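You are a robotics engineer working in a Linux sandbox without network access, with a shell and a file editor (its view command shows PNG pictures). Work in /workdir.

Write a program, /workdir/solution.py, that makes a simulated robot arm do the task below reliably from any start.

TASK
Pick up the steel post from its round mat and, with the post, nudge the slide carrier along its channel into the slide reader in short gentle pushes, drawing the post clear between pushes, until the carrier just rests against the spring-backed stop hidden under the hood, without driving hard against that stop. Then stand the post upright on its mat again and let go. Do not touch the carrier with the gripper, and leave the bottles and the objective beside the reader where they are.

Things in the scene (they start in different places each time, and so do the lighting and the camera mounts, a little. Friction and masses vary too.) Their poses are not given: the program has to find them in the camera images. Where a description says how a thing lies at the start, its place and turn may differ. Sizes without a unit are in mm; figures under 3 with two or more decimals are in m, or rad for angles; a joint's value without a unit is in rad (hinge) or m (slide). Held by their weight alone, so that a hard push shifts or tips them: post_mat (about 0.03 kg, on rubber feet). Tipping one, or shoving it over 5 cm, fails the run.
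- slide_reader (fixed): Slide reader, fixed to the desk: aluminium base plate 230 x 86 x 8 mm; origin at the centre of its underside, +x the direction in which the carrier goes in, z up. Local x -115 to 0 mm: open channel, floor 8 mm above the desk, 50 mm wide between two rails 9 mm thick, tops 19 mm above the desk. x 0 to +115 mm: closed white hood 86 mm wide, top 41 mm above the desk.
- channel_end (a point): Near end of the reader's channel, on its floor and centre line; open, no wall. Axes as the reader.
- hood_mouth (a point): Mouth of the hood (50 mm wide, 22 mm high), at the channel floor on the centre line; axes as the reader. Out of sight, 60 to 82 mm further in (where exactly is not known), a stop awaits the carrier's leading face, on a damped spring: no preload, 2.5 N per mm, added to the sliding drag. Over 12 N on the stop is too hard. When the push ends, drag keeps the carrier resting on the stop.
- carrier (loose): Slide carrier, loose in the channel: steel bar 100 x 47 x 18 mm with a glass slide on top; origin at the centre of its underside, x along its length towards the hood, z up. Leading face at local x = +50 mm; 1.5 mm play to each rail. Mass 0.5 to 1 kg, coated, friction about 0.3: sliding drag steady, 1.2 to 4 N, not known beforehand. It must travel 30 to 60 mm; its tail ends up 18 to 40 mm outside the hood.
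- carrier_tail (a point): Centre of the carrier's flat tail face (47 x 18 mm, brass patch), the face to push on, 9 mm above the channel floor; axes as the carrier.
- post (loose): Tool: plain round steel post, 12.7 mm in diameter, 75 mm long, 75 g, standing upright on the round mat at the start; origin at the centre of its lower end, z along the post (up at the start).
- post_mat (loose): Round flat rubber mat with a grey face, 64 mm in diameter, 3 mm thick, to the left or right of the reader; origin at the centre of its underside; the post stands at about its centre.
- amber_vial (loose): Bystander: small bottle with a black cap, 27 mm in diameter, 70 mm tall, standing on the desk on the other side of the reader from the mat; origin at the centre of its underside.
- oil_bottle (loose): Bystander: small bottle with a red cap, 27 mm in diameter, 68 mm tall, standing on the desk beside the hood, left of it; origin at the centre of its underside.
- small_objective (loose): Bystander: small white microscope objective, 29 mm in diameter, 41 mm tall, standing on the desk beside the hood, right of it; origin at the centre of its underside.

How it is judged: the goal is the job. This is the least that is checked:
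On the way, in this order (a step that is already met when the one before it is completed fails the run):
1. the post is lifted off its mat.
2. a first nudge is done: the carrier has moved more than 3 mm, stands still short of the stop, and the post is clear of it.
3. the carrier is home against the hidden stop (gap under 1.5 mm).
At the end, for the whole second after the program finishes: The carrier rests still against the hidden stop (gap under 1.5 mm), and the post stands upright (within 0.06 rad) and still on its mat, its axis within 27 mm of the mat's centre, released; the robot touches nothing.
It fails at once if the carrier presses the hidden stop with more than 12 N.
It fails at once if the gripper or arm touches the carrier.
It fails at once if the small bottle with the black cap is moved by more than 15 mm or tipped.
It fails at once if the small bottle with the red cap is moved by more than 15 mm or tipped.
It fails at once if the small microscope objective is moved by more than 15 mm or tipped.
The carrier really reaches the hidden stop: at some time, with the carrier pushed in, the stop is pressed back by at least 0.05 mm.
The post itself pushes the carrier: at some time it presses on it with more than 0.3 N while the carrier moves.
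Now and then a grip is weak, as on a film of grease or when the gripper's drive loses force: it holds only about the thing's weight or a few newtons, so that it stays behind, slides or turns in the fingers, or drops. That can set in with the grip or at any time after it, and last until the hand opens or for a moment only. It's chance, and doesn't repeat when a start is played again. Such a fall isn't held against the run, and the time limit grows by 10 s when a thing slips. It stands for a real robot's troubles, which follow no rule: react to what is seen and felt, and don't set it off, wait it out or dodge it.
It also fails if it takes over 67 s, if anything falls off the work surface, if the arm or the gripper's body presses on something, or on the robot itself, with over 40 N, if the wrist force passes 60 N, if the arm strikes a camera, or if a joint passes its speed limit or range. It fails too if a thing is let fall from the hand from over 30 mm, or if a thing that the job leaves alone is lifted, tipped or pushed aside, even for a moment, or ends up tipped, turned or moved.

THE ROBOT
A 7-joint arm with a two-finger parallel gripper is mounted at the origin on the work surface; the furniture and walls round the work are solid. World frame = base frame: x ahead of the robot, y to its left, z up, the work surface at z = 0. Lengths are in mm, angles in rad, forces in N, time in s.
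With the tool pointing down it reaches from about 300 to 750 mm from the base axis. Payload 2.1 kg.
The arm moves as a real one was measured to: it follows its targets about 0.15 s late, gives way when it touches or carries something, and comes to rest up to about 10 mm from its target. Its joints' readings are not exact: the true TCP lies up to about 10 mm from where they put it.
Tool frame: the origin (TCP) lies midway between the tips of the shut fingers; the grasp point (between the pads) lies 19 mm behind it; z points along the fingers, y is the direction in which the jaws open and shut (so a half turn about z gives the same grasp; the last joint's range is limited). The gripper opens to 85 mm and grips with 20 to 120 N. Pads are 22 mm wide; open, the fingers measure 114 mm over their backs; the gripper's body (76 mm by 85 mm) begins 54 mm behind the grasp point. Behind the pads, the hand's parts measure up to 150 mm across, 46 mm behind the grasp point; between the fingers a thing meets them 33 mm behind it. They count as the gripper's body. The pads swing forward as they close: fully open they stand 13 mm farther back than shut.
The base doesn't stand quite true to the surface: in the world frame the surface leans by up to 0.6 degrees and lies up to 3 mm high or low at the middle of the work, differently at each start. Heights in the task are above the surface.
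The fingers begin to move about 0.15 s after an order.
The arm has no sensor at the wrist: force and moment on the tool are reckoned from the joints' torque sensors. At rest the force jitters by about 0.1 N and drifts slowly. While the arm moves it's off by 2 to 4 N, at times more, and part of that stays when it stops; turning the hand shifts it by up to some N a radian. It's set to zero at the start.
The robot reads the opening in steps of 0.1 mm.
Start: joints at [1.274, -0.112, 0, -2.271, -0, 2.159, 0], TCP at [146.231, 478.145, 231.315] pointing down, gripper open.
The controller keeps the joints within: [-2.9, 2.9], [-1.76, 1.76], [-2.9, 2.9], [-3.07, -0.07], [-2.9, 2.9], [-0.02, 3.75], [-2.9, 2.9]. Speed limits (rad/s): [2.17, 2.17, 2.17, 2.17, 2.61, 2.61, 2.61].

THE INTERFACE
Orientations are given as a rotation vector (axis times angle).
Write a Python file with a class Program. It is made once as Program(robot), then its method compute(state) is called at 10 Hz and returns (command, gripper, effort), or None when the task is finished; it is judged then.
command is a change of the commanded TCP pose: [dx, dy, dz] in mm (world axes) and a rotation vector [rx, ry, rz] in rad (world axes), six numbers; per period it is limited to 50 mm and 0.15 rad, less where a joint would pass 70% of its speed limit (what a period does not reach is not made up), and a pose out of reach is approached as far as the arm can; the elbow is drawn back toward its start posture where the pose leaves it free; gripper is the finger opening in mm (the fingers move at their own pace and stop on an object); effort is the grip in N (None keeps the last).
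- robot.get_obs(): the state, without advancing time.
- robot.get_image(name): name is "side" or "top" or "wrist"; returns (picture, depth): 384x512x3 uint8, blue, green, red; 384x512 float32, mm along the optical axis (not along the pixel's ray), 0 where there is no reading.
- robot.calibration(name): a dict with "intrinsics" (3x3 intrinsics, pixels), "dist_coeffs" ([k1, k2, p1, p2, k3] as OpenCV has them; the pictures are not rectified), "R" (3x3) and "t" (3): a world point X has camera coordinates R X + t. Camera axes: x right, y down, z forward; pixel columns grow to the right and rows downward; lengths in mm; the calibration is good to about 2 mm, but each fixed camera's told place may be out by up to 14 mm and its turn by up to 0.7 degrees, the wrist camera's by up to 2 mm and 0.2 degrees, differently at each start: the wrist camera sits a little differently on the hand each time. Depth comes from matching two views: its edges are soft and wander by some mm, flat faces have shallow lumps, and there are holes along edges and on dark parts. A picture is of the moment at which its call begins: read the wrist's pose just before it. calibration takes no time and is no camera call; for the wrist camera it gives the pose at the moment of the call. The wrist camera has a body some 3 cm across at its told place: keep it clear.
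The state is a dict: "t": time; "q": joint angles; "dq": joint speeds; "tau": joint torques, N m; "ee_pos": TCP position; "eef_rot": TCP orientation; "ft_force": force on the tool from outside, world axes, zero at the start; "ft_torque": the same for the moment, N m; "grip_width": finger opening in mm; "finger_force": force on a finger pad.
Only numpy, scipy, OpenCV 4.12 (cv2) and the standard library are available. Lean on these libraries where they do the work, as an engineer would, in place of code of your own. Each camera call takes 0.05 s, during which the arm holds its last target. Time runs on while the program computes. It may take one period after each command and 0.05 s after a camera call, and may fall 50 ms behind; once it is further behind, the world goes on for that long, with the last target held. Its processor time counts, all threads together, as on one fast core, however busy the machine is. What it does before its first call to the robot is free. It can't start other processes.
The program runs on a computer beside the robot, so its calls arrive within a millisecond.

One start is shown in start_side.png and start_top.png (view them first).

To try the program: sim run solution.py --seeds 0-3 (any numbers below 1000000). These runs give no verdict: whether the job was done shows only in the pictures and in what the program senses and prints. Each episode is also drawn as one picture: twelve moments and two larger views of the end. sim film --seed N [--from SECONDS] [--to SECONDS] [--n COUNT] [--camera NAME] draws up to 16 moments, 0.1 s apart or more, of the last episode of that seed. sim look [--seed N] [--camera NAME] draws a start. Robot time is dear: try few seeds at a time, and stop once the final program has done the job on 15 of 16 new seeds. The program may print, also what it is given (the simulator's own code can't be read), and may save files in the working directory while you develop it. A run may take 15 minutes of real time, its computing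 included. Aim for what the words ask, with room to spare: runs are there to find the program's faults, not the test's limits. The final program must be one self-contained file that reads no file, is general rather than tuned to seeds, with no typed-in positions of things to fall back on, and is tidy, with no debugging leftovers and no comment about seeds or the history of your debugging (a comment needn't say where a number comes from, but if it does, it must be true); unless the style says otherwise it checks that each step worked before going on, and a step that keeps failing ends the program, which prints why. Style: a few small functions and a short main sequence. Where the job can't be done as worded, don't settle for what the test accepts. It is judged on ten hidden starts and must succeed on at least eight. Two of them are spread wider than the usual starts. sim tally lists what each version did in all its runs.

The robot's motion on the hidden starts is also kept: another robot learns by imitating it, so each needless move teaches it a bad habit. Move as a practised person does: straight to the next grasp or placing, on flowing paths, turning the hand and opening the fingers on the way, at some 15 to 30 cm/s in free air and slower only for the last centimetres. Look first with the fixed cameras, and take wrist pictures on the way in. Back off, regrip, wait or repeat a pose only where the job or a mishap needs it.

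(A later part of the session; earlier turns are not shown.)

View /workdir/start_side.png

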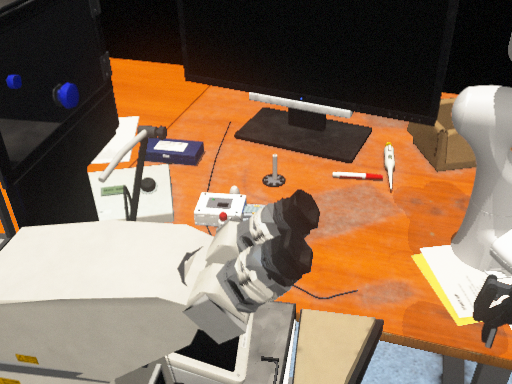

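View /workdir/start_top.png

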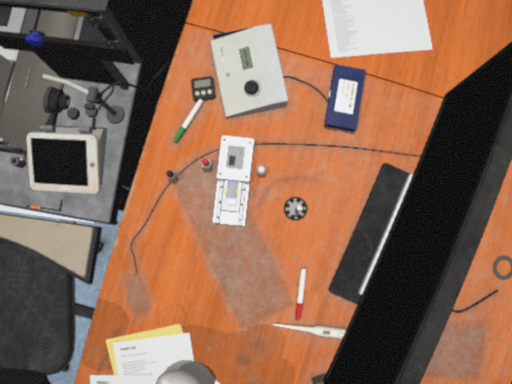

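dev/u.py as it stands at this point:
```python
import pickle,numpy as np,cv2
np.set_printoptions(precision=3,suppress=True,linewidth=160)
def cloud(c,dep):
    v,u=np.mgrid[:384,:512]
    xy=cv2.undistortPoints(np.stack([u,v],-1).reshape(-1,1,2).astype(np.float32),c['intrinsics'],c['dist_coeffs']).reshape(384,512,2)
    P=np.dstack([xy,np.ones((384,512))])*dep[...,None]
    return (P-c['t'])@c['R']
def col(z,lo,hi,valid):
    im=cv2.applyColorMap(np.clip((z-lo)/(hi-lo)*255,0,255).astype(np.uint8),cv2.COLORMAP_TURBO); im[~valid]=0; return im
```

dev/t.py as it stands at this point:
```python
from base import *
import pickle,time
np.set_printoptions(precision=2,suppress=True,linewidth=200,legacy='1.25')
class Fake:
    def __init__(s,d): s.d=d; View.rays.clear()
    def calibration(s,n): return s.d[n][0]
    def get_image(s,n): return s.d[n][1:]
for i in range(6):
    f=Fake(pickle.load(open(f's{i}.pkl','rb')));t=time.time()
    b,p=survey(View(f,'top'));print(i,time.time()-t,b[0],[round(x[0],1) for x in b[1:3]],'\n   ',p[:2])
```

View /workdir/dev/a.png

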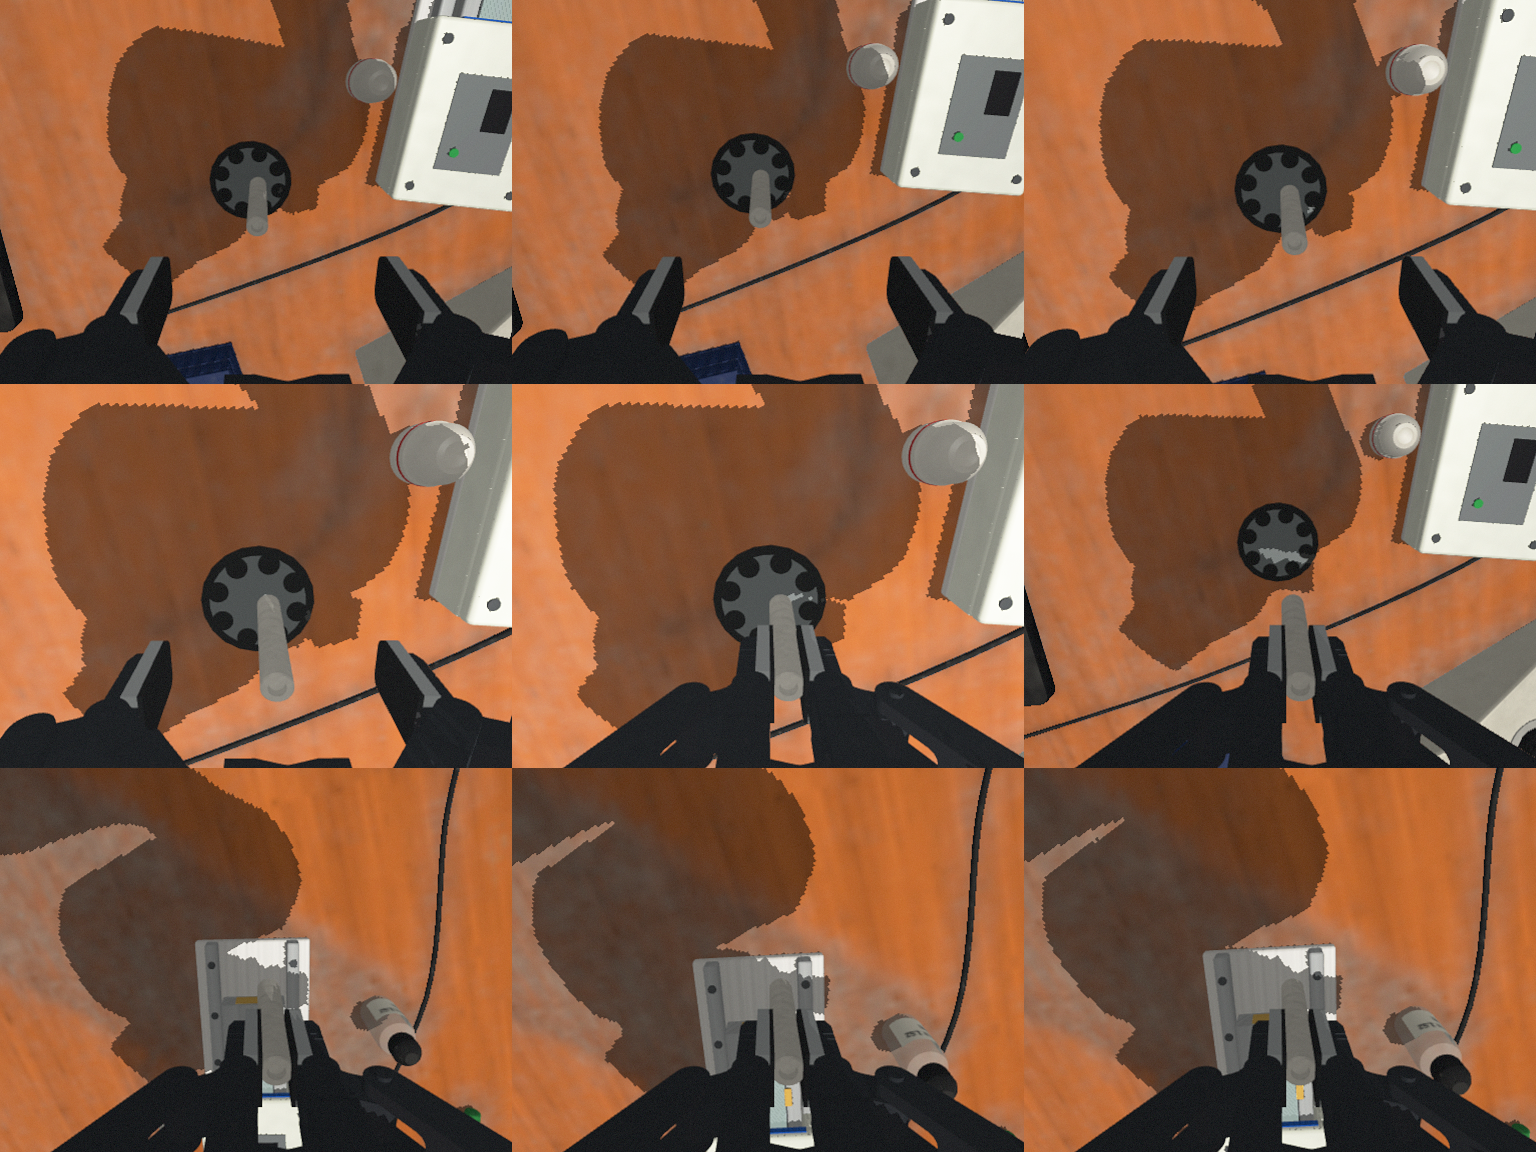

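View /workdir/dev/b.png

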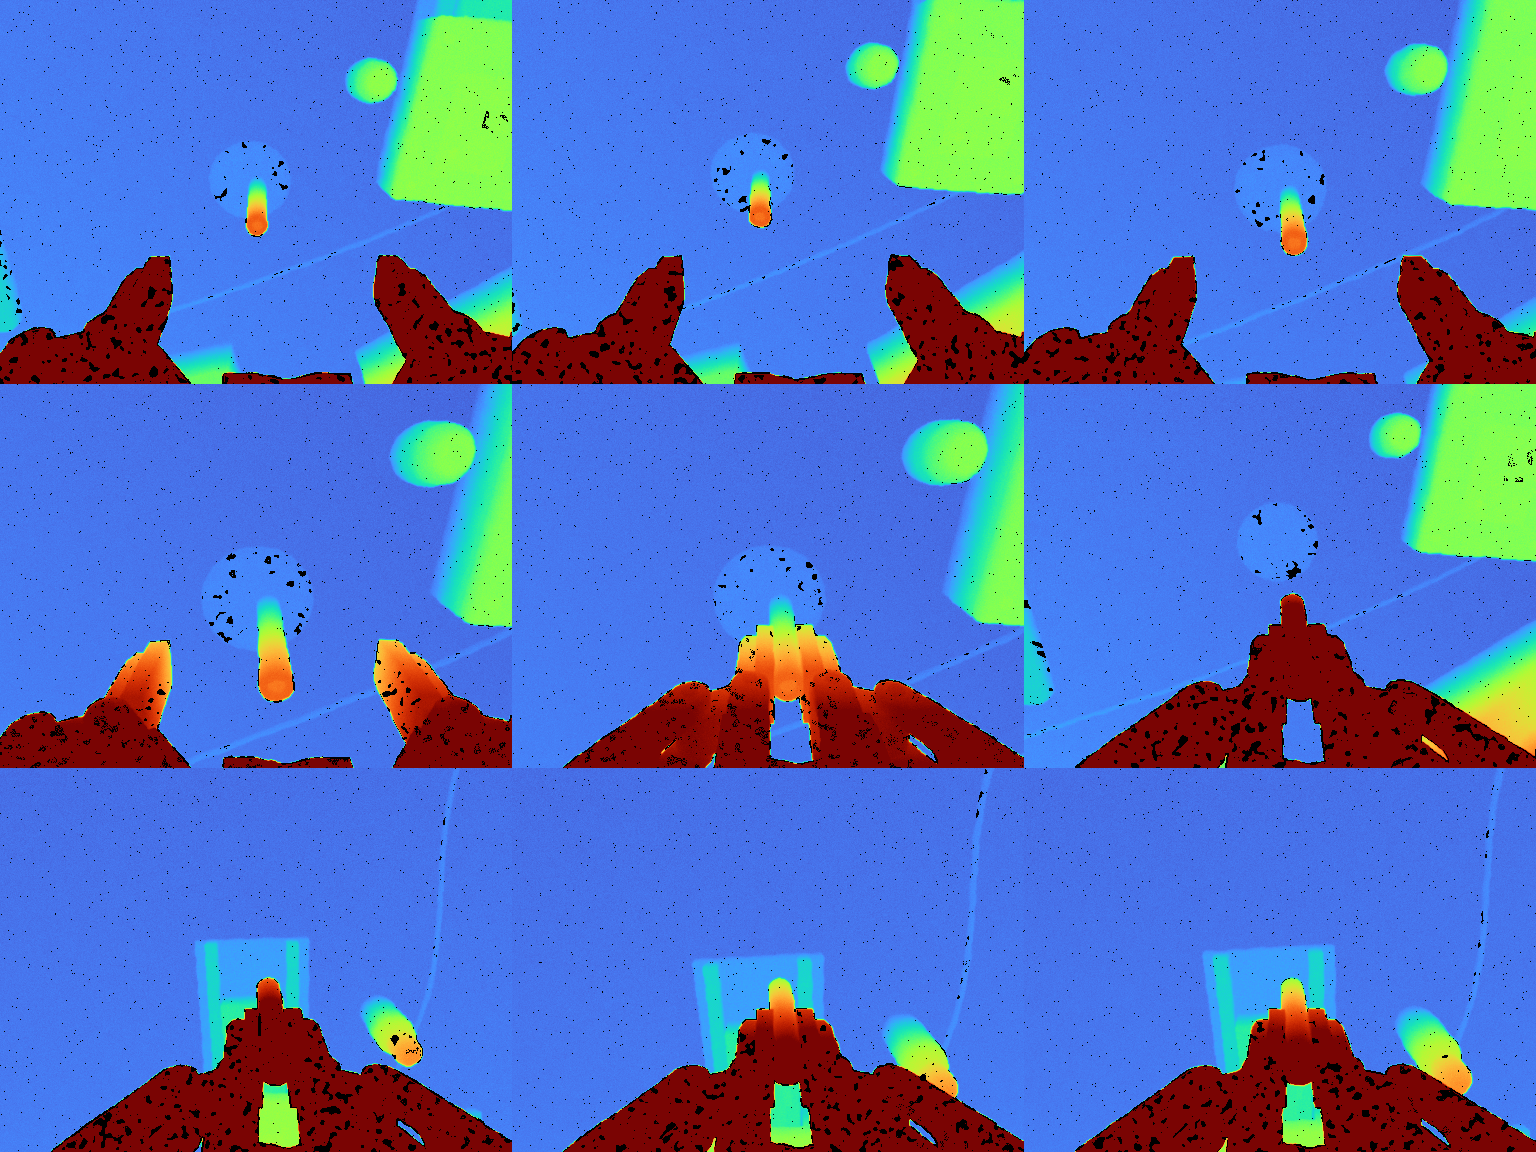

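```bash
cd /workdir; cat > solution.py <<'E'
"""Nudge the slide carrier home with the steel post, then stand the post on its mat again.

Lengths are in mm, angles in rad, forces in N. A hand pose is [x, y, z, lean x, lean y, yaw];
a post is the pair of its end points, [foot, top]. Every action is a generator of commands.
"""
import cv2
import numpy as np
from scipy import ndimage
from scipy.optimize import least_squares
from scipy.spatial.transform import Rotation
from scipy.special import expit

UP = np.array([0.0, 0.0, 1.0])
POST_LENGTH, POST_RADIUS = 75.0, 6.35
MAT_TOP, FLOOR, RAIL_TOP, CARRIER_TOP, HOOD_TOP = 3.0, 8.0, 19.0, 26.0, 41.0
HALF_LENGTH, HALF_WIDTH = 115.0, 43.0
HOME_RANGE = (-40.0, -18.0)  # where the carrier's tail may end up, from the hood's mouth
OPENING, EFFORT = 45.0, 80.0
GRIP_DEPTH = 34.0  # fingertips below the post's top
PUSH_HEIGHT = FLOOR + 6.0  # of the post's foot
FAST, SLOW, PUSH_SPEED = 220.0, 70.0, 10.0  # mm/s
LAG = 0.24  # s from giving a target to reading it back
STOP_FORCE = 3.5  # rise above the sliding drag that ends a push


class Failure(Exception):
    """A step did not work."""


class Slip(Exception):
    """The post is no longer held as it should be."""


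def unit(vector):
    return vector / np.linalg.norm(vector)


def heading(angle):
    return np.array([np.cos(angle), np.sin(angle), 0.0])


def bearing(vector):
    return np.arctan2(vector[1], vector[0])


def along_and_off(points, ends):
    """Each point's distance along the line through two ends, and its distance from that line."""
    axis = unit(ends[1] - ends[0])
    along = (points - ends[0]) @ axis
    return along, np.linalg.norm(points - ends[0] - along[..., None] * axis, axis=-1)


def thinned(points, most):
    return points[np.linspace(0, len(points) - 1, min(most, len(points))).astype(int)]


# ---------------------------------------------------------------- seeing

class View:
    """One picture, with each pixel's world point and height above the desk (NaN without depth)."""

    rays = {}

    def __init__(self, robot, name):
        state, self.cal = robot.get_obs(), robot.calibration(name)
        self.picture, depth = robot.get_image(name)
        self.tcp, self.hand = state["ee_pos"], Rotation.from_rotvec(state["eef_rot"]).as_matrix()
        if name not in self.rays:
            pixels = np.indices(depth.shape, np.float32)[::-1].reshape(2, -1).T.copy()
            flat = cv2.undistortPoints(pixels[:, None], self.cal["intrinsics"], self.cal["dist_coeffs"])
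            self.rays[name] = np.dstack([flat.reshape(*depth.shape, 2), np.ones_like(depth)])
        local = self.rays[name] * np.where(depth > 0, depth, np.nan)[..., None]
        self.grid = cv2.transform(local, self.cal["R"].T @ np.c_[np.eye(3), -self.cal["t"]])
        self.desk = fit_desk(self.grid[::6, ::6].reshape(-1, 3))
        self.height = cv2.transform(self.grid, np.r_[-self.desk[:2], 1, -self.desk[2]][None])

    def above_desk(self, place, height):
        return np.r_[place[:2], self.desk @ np.r_[place[:2], 1] + height]

    def distance(self, place):
        return np.hypot(*(self.grid[..., i] - float(place[i]) for i in (0, 1)))


def fit_desk(points):
    """The desk's plane, as (a, b, c) of z = a x + b y + c."""
    points = points[np.abs(points[:, 2]) < 35]
    if len(points) < 100:
        raise Failure("the desk is not in view")
    rows = np.c_[points[:, :2], np.ones(len(points))]
    plane = np.array([0, 0, np.median(points[:, 2])])
    for band in (6, 4, 3, 2):
        near = np.abs(rows @ plane - points[:, 2]) < band
        plane = np.linalg.lstsq(rows[near], points[near, 2], rcond=None)[0]
    return plane


def blobs(mask, least, most):
    """Pixel indices of the connected parts of a mask that have a fitting size."""
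    labels, _ = ndimage.label(mask)
    for label, box in enumerate(ndimage.find_objects(labels), 1):
        rows, columns = np.nonzero(labels[box] == label)
        if least <= len(rows) <= most:
            yield rows + box[0].start, columns + box[1].start


class Reader:
    """The reader's place and turn, and the place of the carrier's tail along it."""

    def __init__(self, x, y, yaw, tail):
        self.origin, self.yaw, self.tail = np.array([x, y, 0.0]), yaw, tail
        self.inward, self.left = heading(yaw), heading(yaw + np.pi / 2)

    def local(self, points):
        offset = points - self.origin
        return offset @ self.inward, offset @ self.left

    def relief(self, points, blur):
        """The height that reader and carrier should have at these points, with soft edges."""
        x, y = self.local(points)

        def box(start, end, half_width):
            return expit(np.minimum(np.minimum(x - start, end - x), half_width - np.abs(y)) / blur)

        rails = box(-HALF_LENGTH, 0, 34) - box(-HALF_LENGTH, 0, 25)
        return (FLOOR * box(-HALF_LENGTH, 0, HALF_WIDTH) + HOOD_TOP * box(0, HALF_LENGTH, HALF_WIDTH)
                + (RAIL_TOP - FLOOR) * rails + (CARRIER_TOP - FLOOR) * box(self.tail, 0, 24))

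    def fitted(self, points, blurs):
        """The reader moved to fit points of (x, y, height), coarse to fine."""
        reader = self
        for blur in blurs:
            edges = np.abs(reader.relief(points, blur) - reader.relief(points, blur / 8)) > 0.3
            sample = thinned(points[edges], 2500)
            if len(sample) < 100:
                raise Failure("the reader is not in view")
            fit = least_squares(lambda p: Reader(*p).relief(sample, blur) - sample[:, 2],
                                [*reader.origin[:2], reader.yaw, reader.tail], x_scale=[1, 1, 0.01, 1],
                                loss="soft_l1", f_scale=3, ftol=1e-5, max_nfev=12)
            reader = Reader(*fit.x)
        return reader


def relief_points(view, mask):
    return thinned(np.c_[view.grid[mask][:, :2], view.height[mask]], 25000)


def find_reader(view):
    """Seen from the top: the hood-sized block whose surroundings best match the channel."""
    level = ndimage.median_filter(np.abs(view.height - HOOD_TOP) < 8, 3)
    matches = []
    for blob in blobs(ndimage.binary_opening(level, iterations=3) & np.isfinite(view.height), 700, 2500):
        centre, _, degrees = cv2.minAreaRect(view.grid[blob][:, :2])
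        points = relief_points(view, (view.distance(centre) < 200) & (np.abs(view.height) < 60))
        for yaw in np.radians(degrees + np.arange(0, 360, 90)):
            reader = Reader(*(centre - HALF_LENGTH / 2 * heading(yaw)[:2]), yaw, -75)
            misfit = np.abs(reader.relief(points, 2) - points[:, 2])[reader.relief(points, 4) > 1]
            matches.append((misfit.mean(), reader, points))
    misfit, reader, points = min(matches, key=lambda match: match[0], default=(np.inf, None, None))
    if misfit > 8:
        raise Failure("the slide reader was not found")
    return reader.fitted(points, (4, 2))


def find_post_on_mat(view, reader):
    """Seen from the top: the thin tall thing beside the reader with a flat dark ring round it."""
    brightness = view.picture.max(axis=2).astype(float)
    matches = []
    for blob in blobs((view.height > 30) & (view.height < 95) & (view.distance(reader.origin) < 400), 4, 150):
        foot = view.above_desk(np.median(view.grid[blob], axis=0), MAT_TOP)
        distance = view.distance(foot)
        rim, desk = np.abs(distance - 26) < 4, np.abs(distance - 42) < 4
        if rim.any() and desk.any():
            darkness = 1 - np.median(brightness[rim]) / (np.median(brightness[desk]) + 1)
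            matches.append((darkness * np.mean(np.abs(view.height[rim | desk]) < 9), -len(blob[0]), foot))
    score, _, foot = max(matches, key=lambda match: match[0], default=(0, 0, None))
    if score < 0.2:
        raise Failure("the post was not found on its mat")
    return np.array([foot, foot + POST_LENGTH * UP])


def fit_post(points, guess):
    """The post as a cylinder through the points, starting from a guess; None if they show no post."""
    if len(points) < 100:
        return None
    across = np.linalg.svd((guess[1] - guess[0])[None])[2][1:]
    sample = thinned(points, 400)
    fit = least_squares(lambda p: along_and_off(sample, guess + p.reshape(2, 2) @ across)[1] - POST_RADIUS,
                        np.zeros(4), loss="cauchy", f_scale=0.6, ftol=1e-4, max_nfev=25)
    ends = guess + fit.x.reshape(2, 2) @ across
    along, off = along_and_off(points, ends)
    body = along[off < POST_RADIUS + 1.5]
    if len(body) < 100 or np.ptp(body) < POST_LENGTH / 2:
        return None
    top = np.percentile(body, 95)
    return ends[0] + np.outer([top - POST_LENGTH, top], unit(ends[1] - ends[0]))


def see_standing_post(view, guess):
    """The post standing free near the guess, or None."""
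    near = view.grid[(view.distance(guess[1]) < 35) & (view.height > 30) & (view.height < 92)]
    near = near[np.abs((near - view.tcp) @ view.hand[:, 1]) < np.where((near - view.tcp) @ view.hand[:, 2] < 5, 15, 99)]
    cap = near[near[:, 2] > view.above_desk(guess[1], POST_LENGTH - 1)[2]]
    if len(cap) < 40:
        return None
    cap = cap[cap[:, 2] > np.percentile(cap[:, 2], 80) - 1.5]
    top = np.median(cap, axis=0)
    return np.array([top - POST_LENGTH * UP, top])


def see_held_post(view, held):
    """The post in the hand's frame, starting from how it was last held; None if it is not there."""
    points = (view.grid[::2, ::2][view.height[::2, ::2] > CARRIER_TOP + 4] - view.tcp) @ view.hand
    x, y, z = points.T
    between_pads = np.abs(y - held[1, 1]) < np.where(z > 4, 12, 4)
    return fit_post(points[between_pads & (np.abs(x) < 40) & (z > -48) & (z < POST_LENGTH)], held)


def see_reader(view, reader, held, blurs):
    """The reader and the carrier's tail, refined in a wrist picture."""
    points = relief_points(view, (view.distance(reader.origin - 40 * reader.inward) < 110) & (view.height < 45))
    foot = view.tcp + view.hand @ held[0]
    keep = (np.abs(reader.local(points)[1]) < 52 + blurs[0]) & (np.hypot(*(points - foot).T[:2]) > 11)
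    return reader.fitted(points[keep], blurs)


# ---------------------------------------------------------------- moving

def orientation(pose):
    return Rotation.from_rotvec([pose[3], pose[4], 0]) * Rotation.from_euler("xz", [np.pi, pose[5]])


def shifted(pose, offset):
    return pose + np.r_[offset, 0, 0, 0]


def reachable_yaw(yaw, place):
    """The nearest yaw that keeps the last joint well within its range at this place."""
    return bearing(place) + np.clip(bearing(heading(yaw - bearing(place))), -2.4, 2.4)


class Arm:
    """Blends overlapping moves into one path and trims away the arm's lasting offset from it."""

    def __init__(self, robot):
        self.robot = robot
        self.target = self.state["ee_pos"], Rotation.from_rotvec(self.state["eef_rot"])
        self.goal = np.r_[self.target[0], 0, 0, bearing(self.target[1].apply([1, 0, 0]))]
        self.moves = []
        self.trim = np.zeros(6)
        self.opening = self.state["grip_width"]

    @property
    def state(self):
        return self.robot.get_obs()

    def look(self):
        return View(self.robot, "wrist")

    def to_world(self, points):
        state = self.state
        return state["ee_pos"] + Rotation.from_rotvec(state["eef_rot"]).apply(points)

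    def planned(self, time):
        pose = self.goal.copy()
        for start, duration, change in self.moves:
            left = 1 - np.clip((time - start) / duration, 0, 1)
            pose -= change * left ** 2 * (3 - 2 * left)
        return pose

    def error(self):
        state = self.state
        due = self.planned(state["t"] - LAG)
        turn = orientation(due) * Rotation.from_rotvec(state["eef_rot"]).inv()
        return np.r_[due[:3] - state["ee_pos"], turn.as_rotvec()]

    def step(self, soft=False):
        """One period. When soft, offsets are not trimmed, so the arm gives way to what it touches."""
        if not soft:
            limit = np.repeat([10, 0.05], 3)
            self.trim = np.clip(self.trim + 0.3 * np.clip(self.error(), -limit / 2, limit / 2), -limit, limit)
        pose = self.planned(self.state["t"])
        position, rotation = pose[:3] + self.trim[:3], Rotation.from_rotvec(self.trim[3:]) * orientation(pose)
        shift, turn = position - self.target[0], (rotation * self.target[1].inv()).as_rotvec()
        share = 1 / max(1, np.linalg.norm(shift) / 49, np.linalg.norm(turn) / 0.148)
        self.target = self.target[0] + share * shift, Rotation.from_rotvec(share * turn) * self.target[1]
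        yield share * np.r_[shift, turn], self.opening, EFFORT

    def begin(self, pose, speed=FAST, shortest=0.5):
        """Add a move to the path and return the time at which it ends."""
        change, start = pose - self.goal, self.state["t"] - 0.1
        duration = max(np.linalg.norm(change[:3]) / speed, np.linalg.norm(change[3:]) / 0.85, shortest)
        self.moves = [move for move in self.moves if move[0] + move[1] > start - LAG] + [(start, duration, change)]
        self.goal = pose
        return start + duration

    def go(self, pose, speed=FAST, shortest=0.5, overlap=0.0, soft=False):
        """Move to a pose, returning `overlap` seconds early so that the next move blends in."""
        end = self.begin(pose, speed, shortest)
        while self.state["t"] < end - overlap + 0.05:
            yield from self.step(soft)

    def settle(self, tolerance):
        for _ in range(15):
            if np.linalg.norm(self.state["ee_pos"] - self.goal[:3]) < tolerance:
                return
            yield from self.step()
        if np.linalg.norm(self.error()[:3]) > tolerance + 4:
            raise Failure("the arm does not reach its target")

    def grip(self, opening):
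        """Open or shut the fingers and wait until they have stopped."""
        self.opening, width = opening, np.inf
        for period in range(12):
            yield from self.step(soft=True)
            width, before = self.state["grip_width"], width
            if period > 1 and (abs(width - before) < 0.5 or abs(width - opening) < 8):
                return


# ---------------------------------------------------------------- the job

class Program:
    def __init__(self, robot):
        cv2.setNumThreads(1)
        self.robot, self.arm = robot, Arm(robot)
        self.commands = self.run()

    def compute(self, state):
        try:
            return next(self.commands, None)
        except (Failure, Slip) as failure:
            print(f"Stopped: {failure}")
            return None

    def run(self):
        self.overview = View(self.robot, "top")
        self.reader = find_reader(self.overview)
        guess = find_post_on_mat(self.overview, self.reader)
        self.yaw = self.reader.yaw + np.copysign(np.pi / 2, self.reader.local(guess[0])[1])
        post = yield from self.grasp(guess)
        self.mat = post[0]
        self.reader.origin[:2] += (post[0] - guess[0])[:2]
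        yield from self.enter_channel()
        yield from self.nudge_home()
        yield from self.stand_on_mat()

    def grasp(self, post):
        arm, yaw = self.arm, reachable_yaw(self.yaw, post[1])
        arm.opening = OPENING
        yield from arm.go(np.r_[post[1] + 100 * UP, 0, 0, yaw], overlap=0.8)
        yield from arm.go(np.r_[post[1] + 25 * UP, 0, 0, yaw], shortest=1.1, overlap=0.3)
        post = see_standing_post(arm.look(), post)
        if post is None:
            raise Slip("the post is not standing where it was expected")
        yield from arm.go(np.r_[post[1] + 20 * UP, 0, 0, yaw], overlap=0.4)
        yield from arm.go(np.r_[post[1] - GRIP_DEPTH * UP, 0, 0, yaw], SLOW)
        yield from arm.settle(1.5)
        yield from arm.grip(0)
        view = arm.look()
        self.held = (post - view.tcp) @ view.hand
        self.check_hold(view)
        return post

    def check_hold(self, view):
        held = see_held_post(view, self.held) if self.arm.state["grip_width"] > 6 else None
        if held is None:
            raise Slip("the post is not in the hand")
        self.held = held

    def pose_for(self, foot):
        """The hand pose that holds the post upright with its foot at this point."""
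        pose = np.r_[foot, 0, 0, reachable_yaw(self.yaw, foot)]
        lean = Rotation.align_vectors(UP, orientation(pose).apply(unit(self.held[1] - self.held[0])))[0]
        pose[3:5] = lean.as_rotvec()[:2]
        return shifted(pose, -orientation(pose).apply(self.held[0]))

    def carry(self, place):
        arm = self.arm
        foot = arm.to_world(self.held[0])
        raised = self.overview.height > 10
        along, off = along_and_off(self.overview.grid[raised][:, :2], np.array([foot[:2], place[:2]]))
        beneath = self.overview.height[raised][(off < 45) & (along > 30) & (along < np.linalg.norm((place - foot)[:2]) - 30)]
        level = place[2] + 25 + np.clip(beneath.max(initial=0), CARRIER_TOP, 70)
        yield from arm.go(shifted(arm.goal, (level - foot[2]) * UP), 90, overlap=0.2)
        self.check_hold(arm.look())
        yield from arm.go(self.pose_for(np.r_[place[:2], level]), shortest=1.0, overlap=0.1)
        view = arm.look()
        self.check_hold(view)
        return view

    def behind_tail(self, gap):
        return self.reader.origin + (self.reader.tail - POST_RADIUS - gap) * self.reader.inward

    def enter_channel(self):
        view = yield from self.carry(self.behind_tail(8) + (self.mat[2] - MAT_TOP) * UP)
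        self.reader = see_reader(view, self.reader, self.held, (4, 1))
        yield from self.arm.go(self.pose_for(view.above_desk(self.behind_tail(8), PUSH_HEIGHT)), SLOW, 0.8)
        yield from self.arm.settle(2)

    def measure(self):
        view = self.arm.look()
        self.check_hold(view)
        self.reader = see_reader(view, self.reader, self.held, (0.8,))
        foot = view.tcp + view.hand @ self.held[0]
        x, y = self.reader.local(foot)
        print("t %.1f tail %.2f front %.2f y %.1f z %.1f F %.2f" % (self.arm.state["t"], self.reader.tail, x + POST_RADIUS, y, foot[2] - view.above_desk(foot, 0)[2], self.force()), self.reader.origin[:2].round(1), self.held.round(1).ravel())
        return y, foot[2] - view.above_desk(foot, PUSH_HEIGHT)[2]

    def force(self):
        return -self.arm.state["ft_force"] @ self.reader.inward

    def front(self):
        return self.reader.local(self.arm.to_world(self.held[0]))[0] + POST_RADIUS

    def nudge_home(self):
        arm, drag = self.arm, None
        for _ in range(14):
            y, z = self.measure()
            end = self.reader.tail + np.clip(HOME_RANGE[0] - 3 - self.reader.tail, 3.5, 8)
            limit = self.force() + 10 if drag is None else drag + STOP_FORCE
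            yield from arm.go(shifted(arm.goal, 4 * self.reader.inward - 0.5 * (y * self.reader.left + z * UP)), shortest=0.2, soft=True)
            while self.front() < end - 0.5 and self.force() < limit:
                yield from arm.go(shifted(arm.goal, 0.1 * PUSH_SPEED * self.reader.inward), shortest=0.1, soft=True)
            hit = self.force() >= limit
            if end < HOME_RANGE[0] or drag is None:
                drag = self.force()
            for _ in range(3):
                yield from arm.step(True)
            self.measure()
            yield from arm.go(shifted(arm.goal, -(15 if hit else 11) * self.reader.inward), shortest=0.4, soft=True)
            for _ in range(3):
                yield from arm.step(True)
            if hit:
                self.measure()
                return

    def stand_on_mat(self):
        arm = self.arm
        view = yield from self.carry(self.mat - MAT_TOP * UP)
        foot = view.above_desk(self.mat, MAT_TOP)
        yield from arm.go(self.pose_for(foot + 3 * UP), SLOW, 0.8)
        yield from arm.settle(2)
        base = arm.state["ft_force"][2]
        for _ in range(12):
            yield from arm.go(shifted(arm.goal, -1.2 * UP), shortest=0.1, soft=True)
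            if arm.state["ft_force"][2] > base + 3:
                break
        yield from arm.grip(OPENING)
        yield from arm.go(shifted(arm.goal, 70 * UP), 100)
        print(see_standing_post(arm.look(), np.array([foot, foot + 75 * UP])), foot)
E
cat > dev/logtail.py <<'E'

import pickle as _pk
class _R:
    def __init__(s,r): s.r=r; s.fr=[]
    def get_obs(s): return s.r.get_obs()
    def calibration(s,n): return s.r.calibration(n)
    def get_image(s,n):
        st,c=s.r.get_obs(),s.r.calibration(n); im=s.r.get_image(n); s.fr.append((n,st,c)+tuple(im)); return im
_P=Program
class Program(_P):
    def __init__(s,r):
        s._r=_R(r); s._log=[]; super().__init__(s._r)
    def compute(s,st):
        o=None
        try:
            s._log.append((st,s.arm.target[0].copy(),s.arm.error(),s.arm.trim.copy(),getattr(s,'held',None),vars(s.reader).copy() if getattr(s,'reader',None) else None))
            o=super().compute(st)
            if o is not None and 'inject' in globals(): o=inject(s,st,o)
        finally:
            if o is None:
                k=int(abs(s._r.fr[0][2]['t'][0])*1000)%100000; print('log',k)
                _pk.dump((s._log,s._r.fr),open(f'dev/l_{k}.pkl','wb'))
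        return o
E
cat > dev/run.sh <<'E'
cd /workdir; cat solution.py dev/logtail.py $2 > dev/logged.py; sim run dev/logged.py --seeds $1
E
cat > dev/tr.py <<'E'
import sys
from u import *
from scipy.spatial.transform import Rotation as Ro
log,fr=pickle.load(open(f'/workdir/dev/l_{sys.argv[1]}.pkl','rb'));a,b=map(float,sys.argv[2:4])
f=lambda v,n=1:' '.join(f'%.{n}f'%x for x in v)
rd=log[-1][5];M=np.array([rd['inward'],rd['left'],[0,0,1]])
for st,c,e,tr,h,_ in log:
    if a<=st['t']<=b and len(sys.argv)<5: print('%.2f'%st['t'],'c',f([(c-rd['origin'])@M[0]]),'p',f(M@(st['ee_pos']-rd['origin'])),'e',f(M@e[:3]),f(e[3:5]*1e3,0),'F',f(M@st['ft_force']),'g %.1f %.0f'%(st['grip_width'],st['finger_force']))
fs=[x for x in fr if a<=x[1]['t']<=b]
if fs:
    fs=[fs[int(i)] for i in np.linspace(0,len(fs)-1,6)]
    ims=[cv2.putText(x[3].copy(),'%.2f'%x[1]['t'],(5,20),0,.7,(255,255,255),2) for x in fs]
    cv2.imwrite('/workdir/dev/a.png',np.vstack([np.hstack(ims[:3]),np.hstack(ims[3:])]))
E
bash dev/run.sh 0; python3 dev/tr.py 47627 3 40
```

View /workdir/dev/a.png

```text
seed 0: stopped at 0.05 s: the program stopped with an error, or used up its computing time (0.05 s)
  peaks (forces smoothed over 0.04 s; joint_speed as a share of its limit): {'wrist_N': 0.02, 'joint_speed': 0.0}
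  printed:
    Traceback (most recent call last):
      File "/workdir/dev/logged.py", line 467, in compute
        o=super().compute(st)
      File "/workdir/dev/logged.py", line 330, in compute
        return next(self.commands, None)
      File "/workdir/dev/logged.py", line 337, in run
        self.reader = find_reader(self.overview)
                      ~~~~~~~~~~~^^^^^^^^^^^^^^^
      File "/workdir/dev/logged.py", line 152, in find_reader
        centre, _, degrees = cv2.minAreaRect(view.grid[blob][:, :2])
                             ~~~~~~~~~~~~~~~^^^^^^^^^^^^^^^^^^^^^^^^
    cv2.error: OpenCV(4.12.0) /io/opencv/modules/imgproc/src/convhull.cpp:143: error: (-215:Assertion failed) total >= 0 && (depth == CV_32F || depth == CV_32S) in function 'convexHull'
    
    log 47627
1 run
Traceback (most recent call last):
  File "/workdir/dev/tr.py", line 6, in <module>
    rd=log[-1][5];M=np.array([rd['inward'],rd['left'],[0,0,1]])
                              ~~^^^^^^^^^^
TypeError: 'NoneType' object is not subscriptable
```

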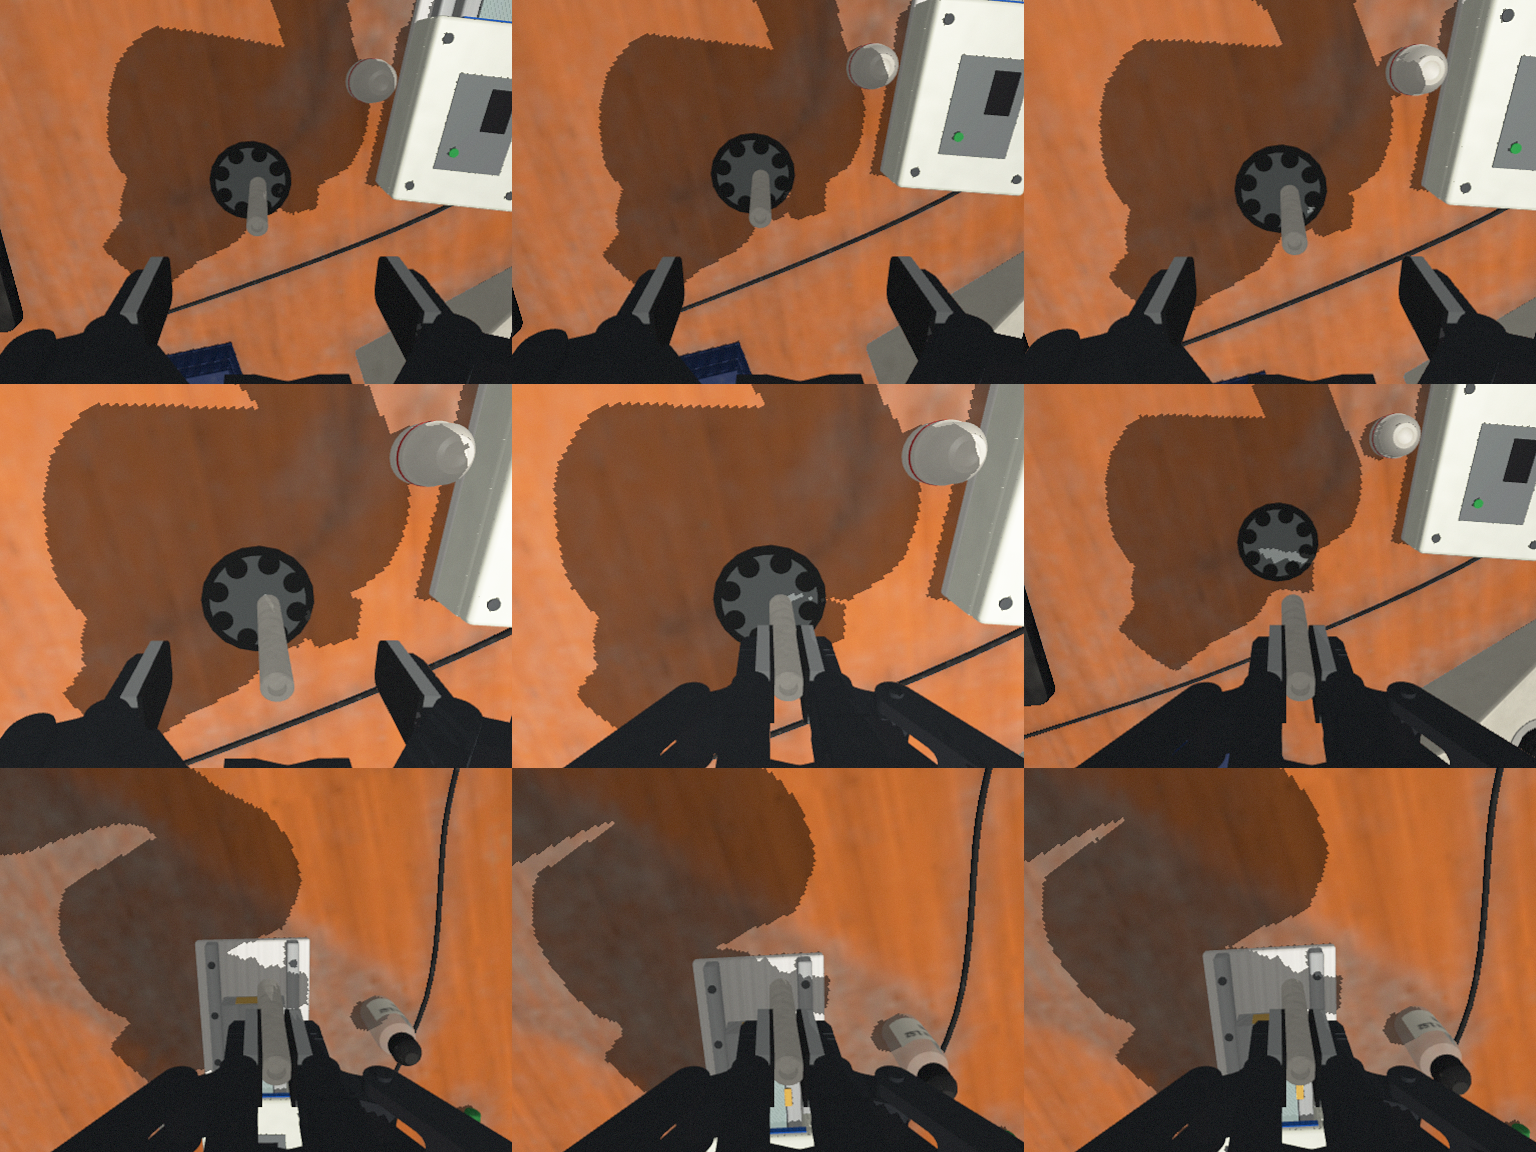

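```bash
cd /workdir; sed -i 's/cv2.minAreaRect(view.grid\[blob\]\[:, :2\])/cv2.minAreaRect(view.grid[blob][:, :2].copy())/' solution.py; cd dev; cat > f.py <<'E'
import sys;sys.path.insert(0,'/workdir');sys.dont_write_bytecode=True
from solution import *
import pickle,time
np.set_printoptions(precision=2,suppress=True,linewidth=200,legacy='1.25')
class Fake:
    def __init__(s,st,c,im,d): s.a=st,c,im,d
    def get_obs(s): return s.a[0]
    def calibration(s,n): return s.a[1]
    def get_image(s,n): return s.a[2:]
E
cat > t.py <<'E'
from f import *
for i in range(5,-1,-1):
    d=pickle.load(open(f's{i}.pkl','rb'));t=time.time();View.rays.clear()
    v=View(Fake(d['st'],*d['top']),'top');r=find_reader(v);p=find_post_on_mat(v,r);print(i,time.time()-t,r.origin,r.yaw,r.tail,p[0])
log,fr=pickle.load(open('e1.pkl','rb'))
for i,x in enumerate(fr):
    t=time.time();v=View(Fake(*x),'wrist');t1=time.time()-t
    if i<4: q=see_standing_post(v,p);print(q[1],end='');h=(q-v.tcp)@v.hand
    else: h=see_held_post(v,h);print(h.ravel(),end='')
    if i>5: r=see_reader(v,r,h,(4,1));print(r.origin,r.yaw,r.tail,end='')
    print(' %.3f %.3f'%(t1,time.time()-t))
E
python3 t.py
```

```text
5 0.07777261734008789 [ 600.39 -136.62    0.  ] 6.143710684548664 -81.84482867716767 [ 584.35 -398.12   -8.14]
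4 0.07520556449890137 [ 599.17 -155.34    0.  ] 6.025069112474952 -81.77229956558435 [ 571.63 -306.06   -7.03]
3 0.07940316200256348 [ 531.48 -165.03    0.  ] 6.125865647592327 -81.05094701941393 [636.54 -37.6    5.11]
2 0.07111144065856934 [560.04 -79.01   0.  ] 0.005020567970088655 -79.93958004649059 [536.04  87.63  12.09]
1 0.06494998931884766 [508.14 -70.76   0.  ] 0.5579014847074991 -78.48621784193912 [ 613.69 -312.45   -6.67]
0 0.07419180870056152 [537.17 -88.45   0.  ] 5.762148596585221 -72.19513685523155 [ 575.07 -265.26    8.11]
[ 570.56 -273.44   85.4 ] 0.025 0.026
[ 571.03 -273.77   85.3 ] 0.002 0.003
[ 570.52 -273.91   84.87] 0.002 0.003
[ 570.75 -273.13   84.55] 0.002 0.004
[  0.13  -0.35  41.86  -0.27  -1.08 -33.14] 0.002 0.005
[ -0.07  -0.74  41.97  -0.18  -0.57 -33.03] 0.002 0.004
[ -0.08  -0.81  41.79  -0.26  -0.49 -33.21][532.4  -93.27   0.  ] 5.773620086216404 -71.48622928233303 0.002 0.025
[ -0.05  -0.47  41.74  -0.29  -0.81 -33.26][532.68 -91.57   0.  ] 5.783074308817434 -70.59430032490303 0.002 0.025
[ -0.07  -0.54  41.86  -0.14  -0.79 -33.14][532.45 -92.13   0.  ] 5.7793162746110855 -70.73474863870813 0.002 0.025
[ -0.11  -0.52  42.    -0.11  -0.95 -33.  ][532.28 -92.34   0.  ] 5.777171130387025 -70.90332066721074 0.002 0.022
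[ -0.12  -0.74  41.94  -0.19  -0.43 -33.06][532.39 -92.47   0.  ] 5.777934871016855 -71.27779601610499 0.002 0.023
```

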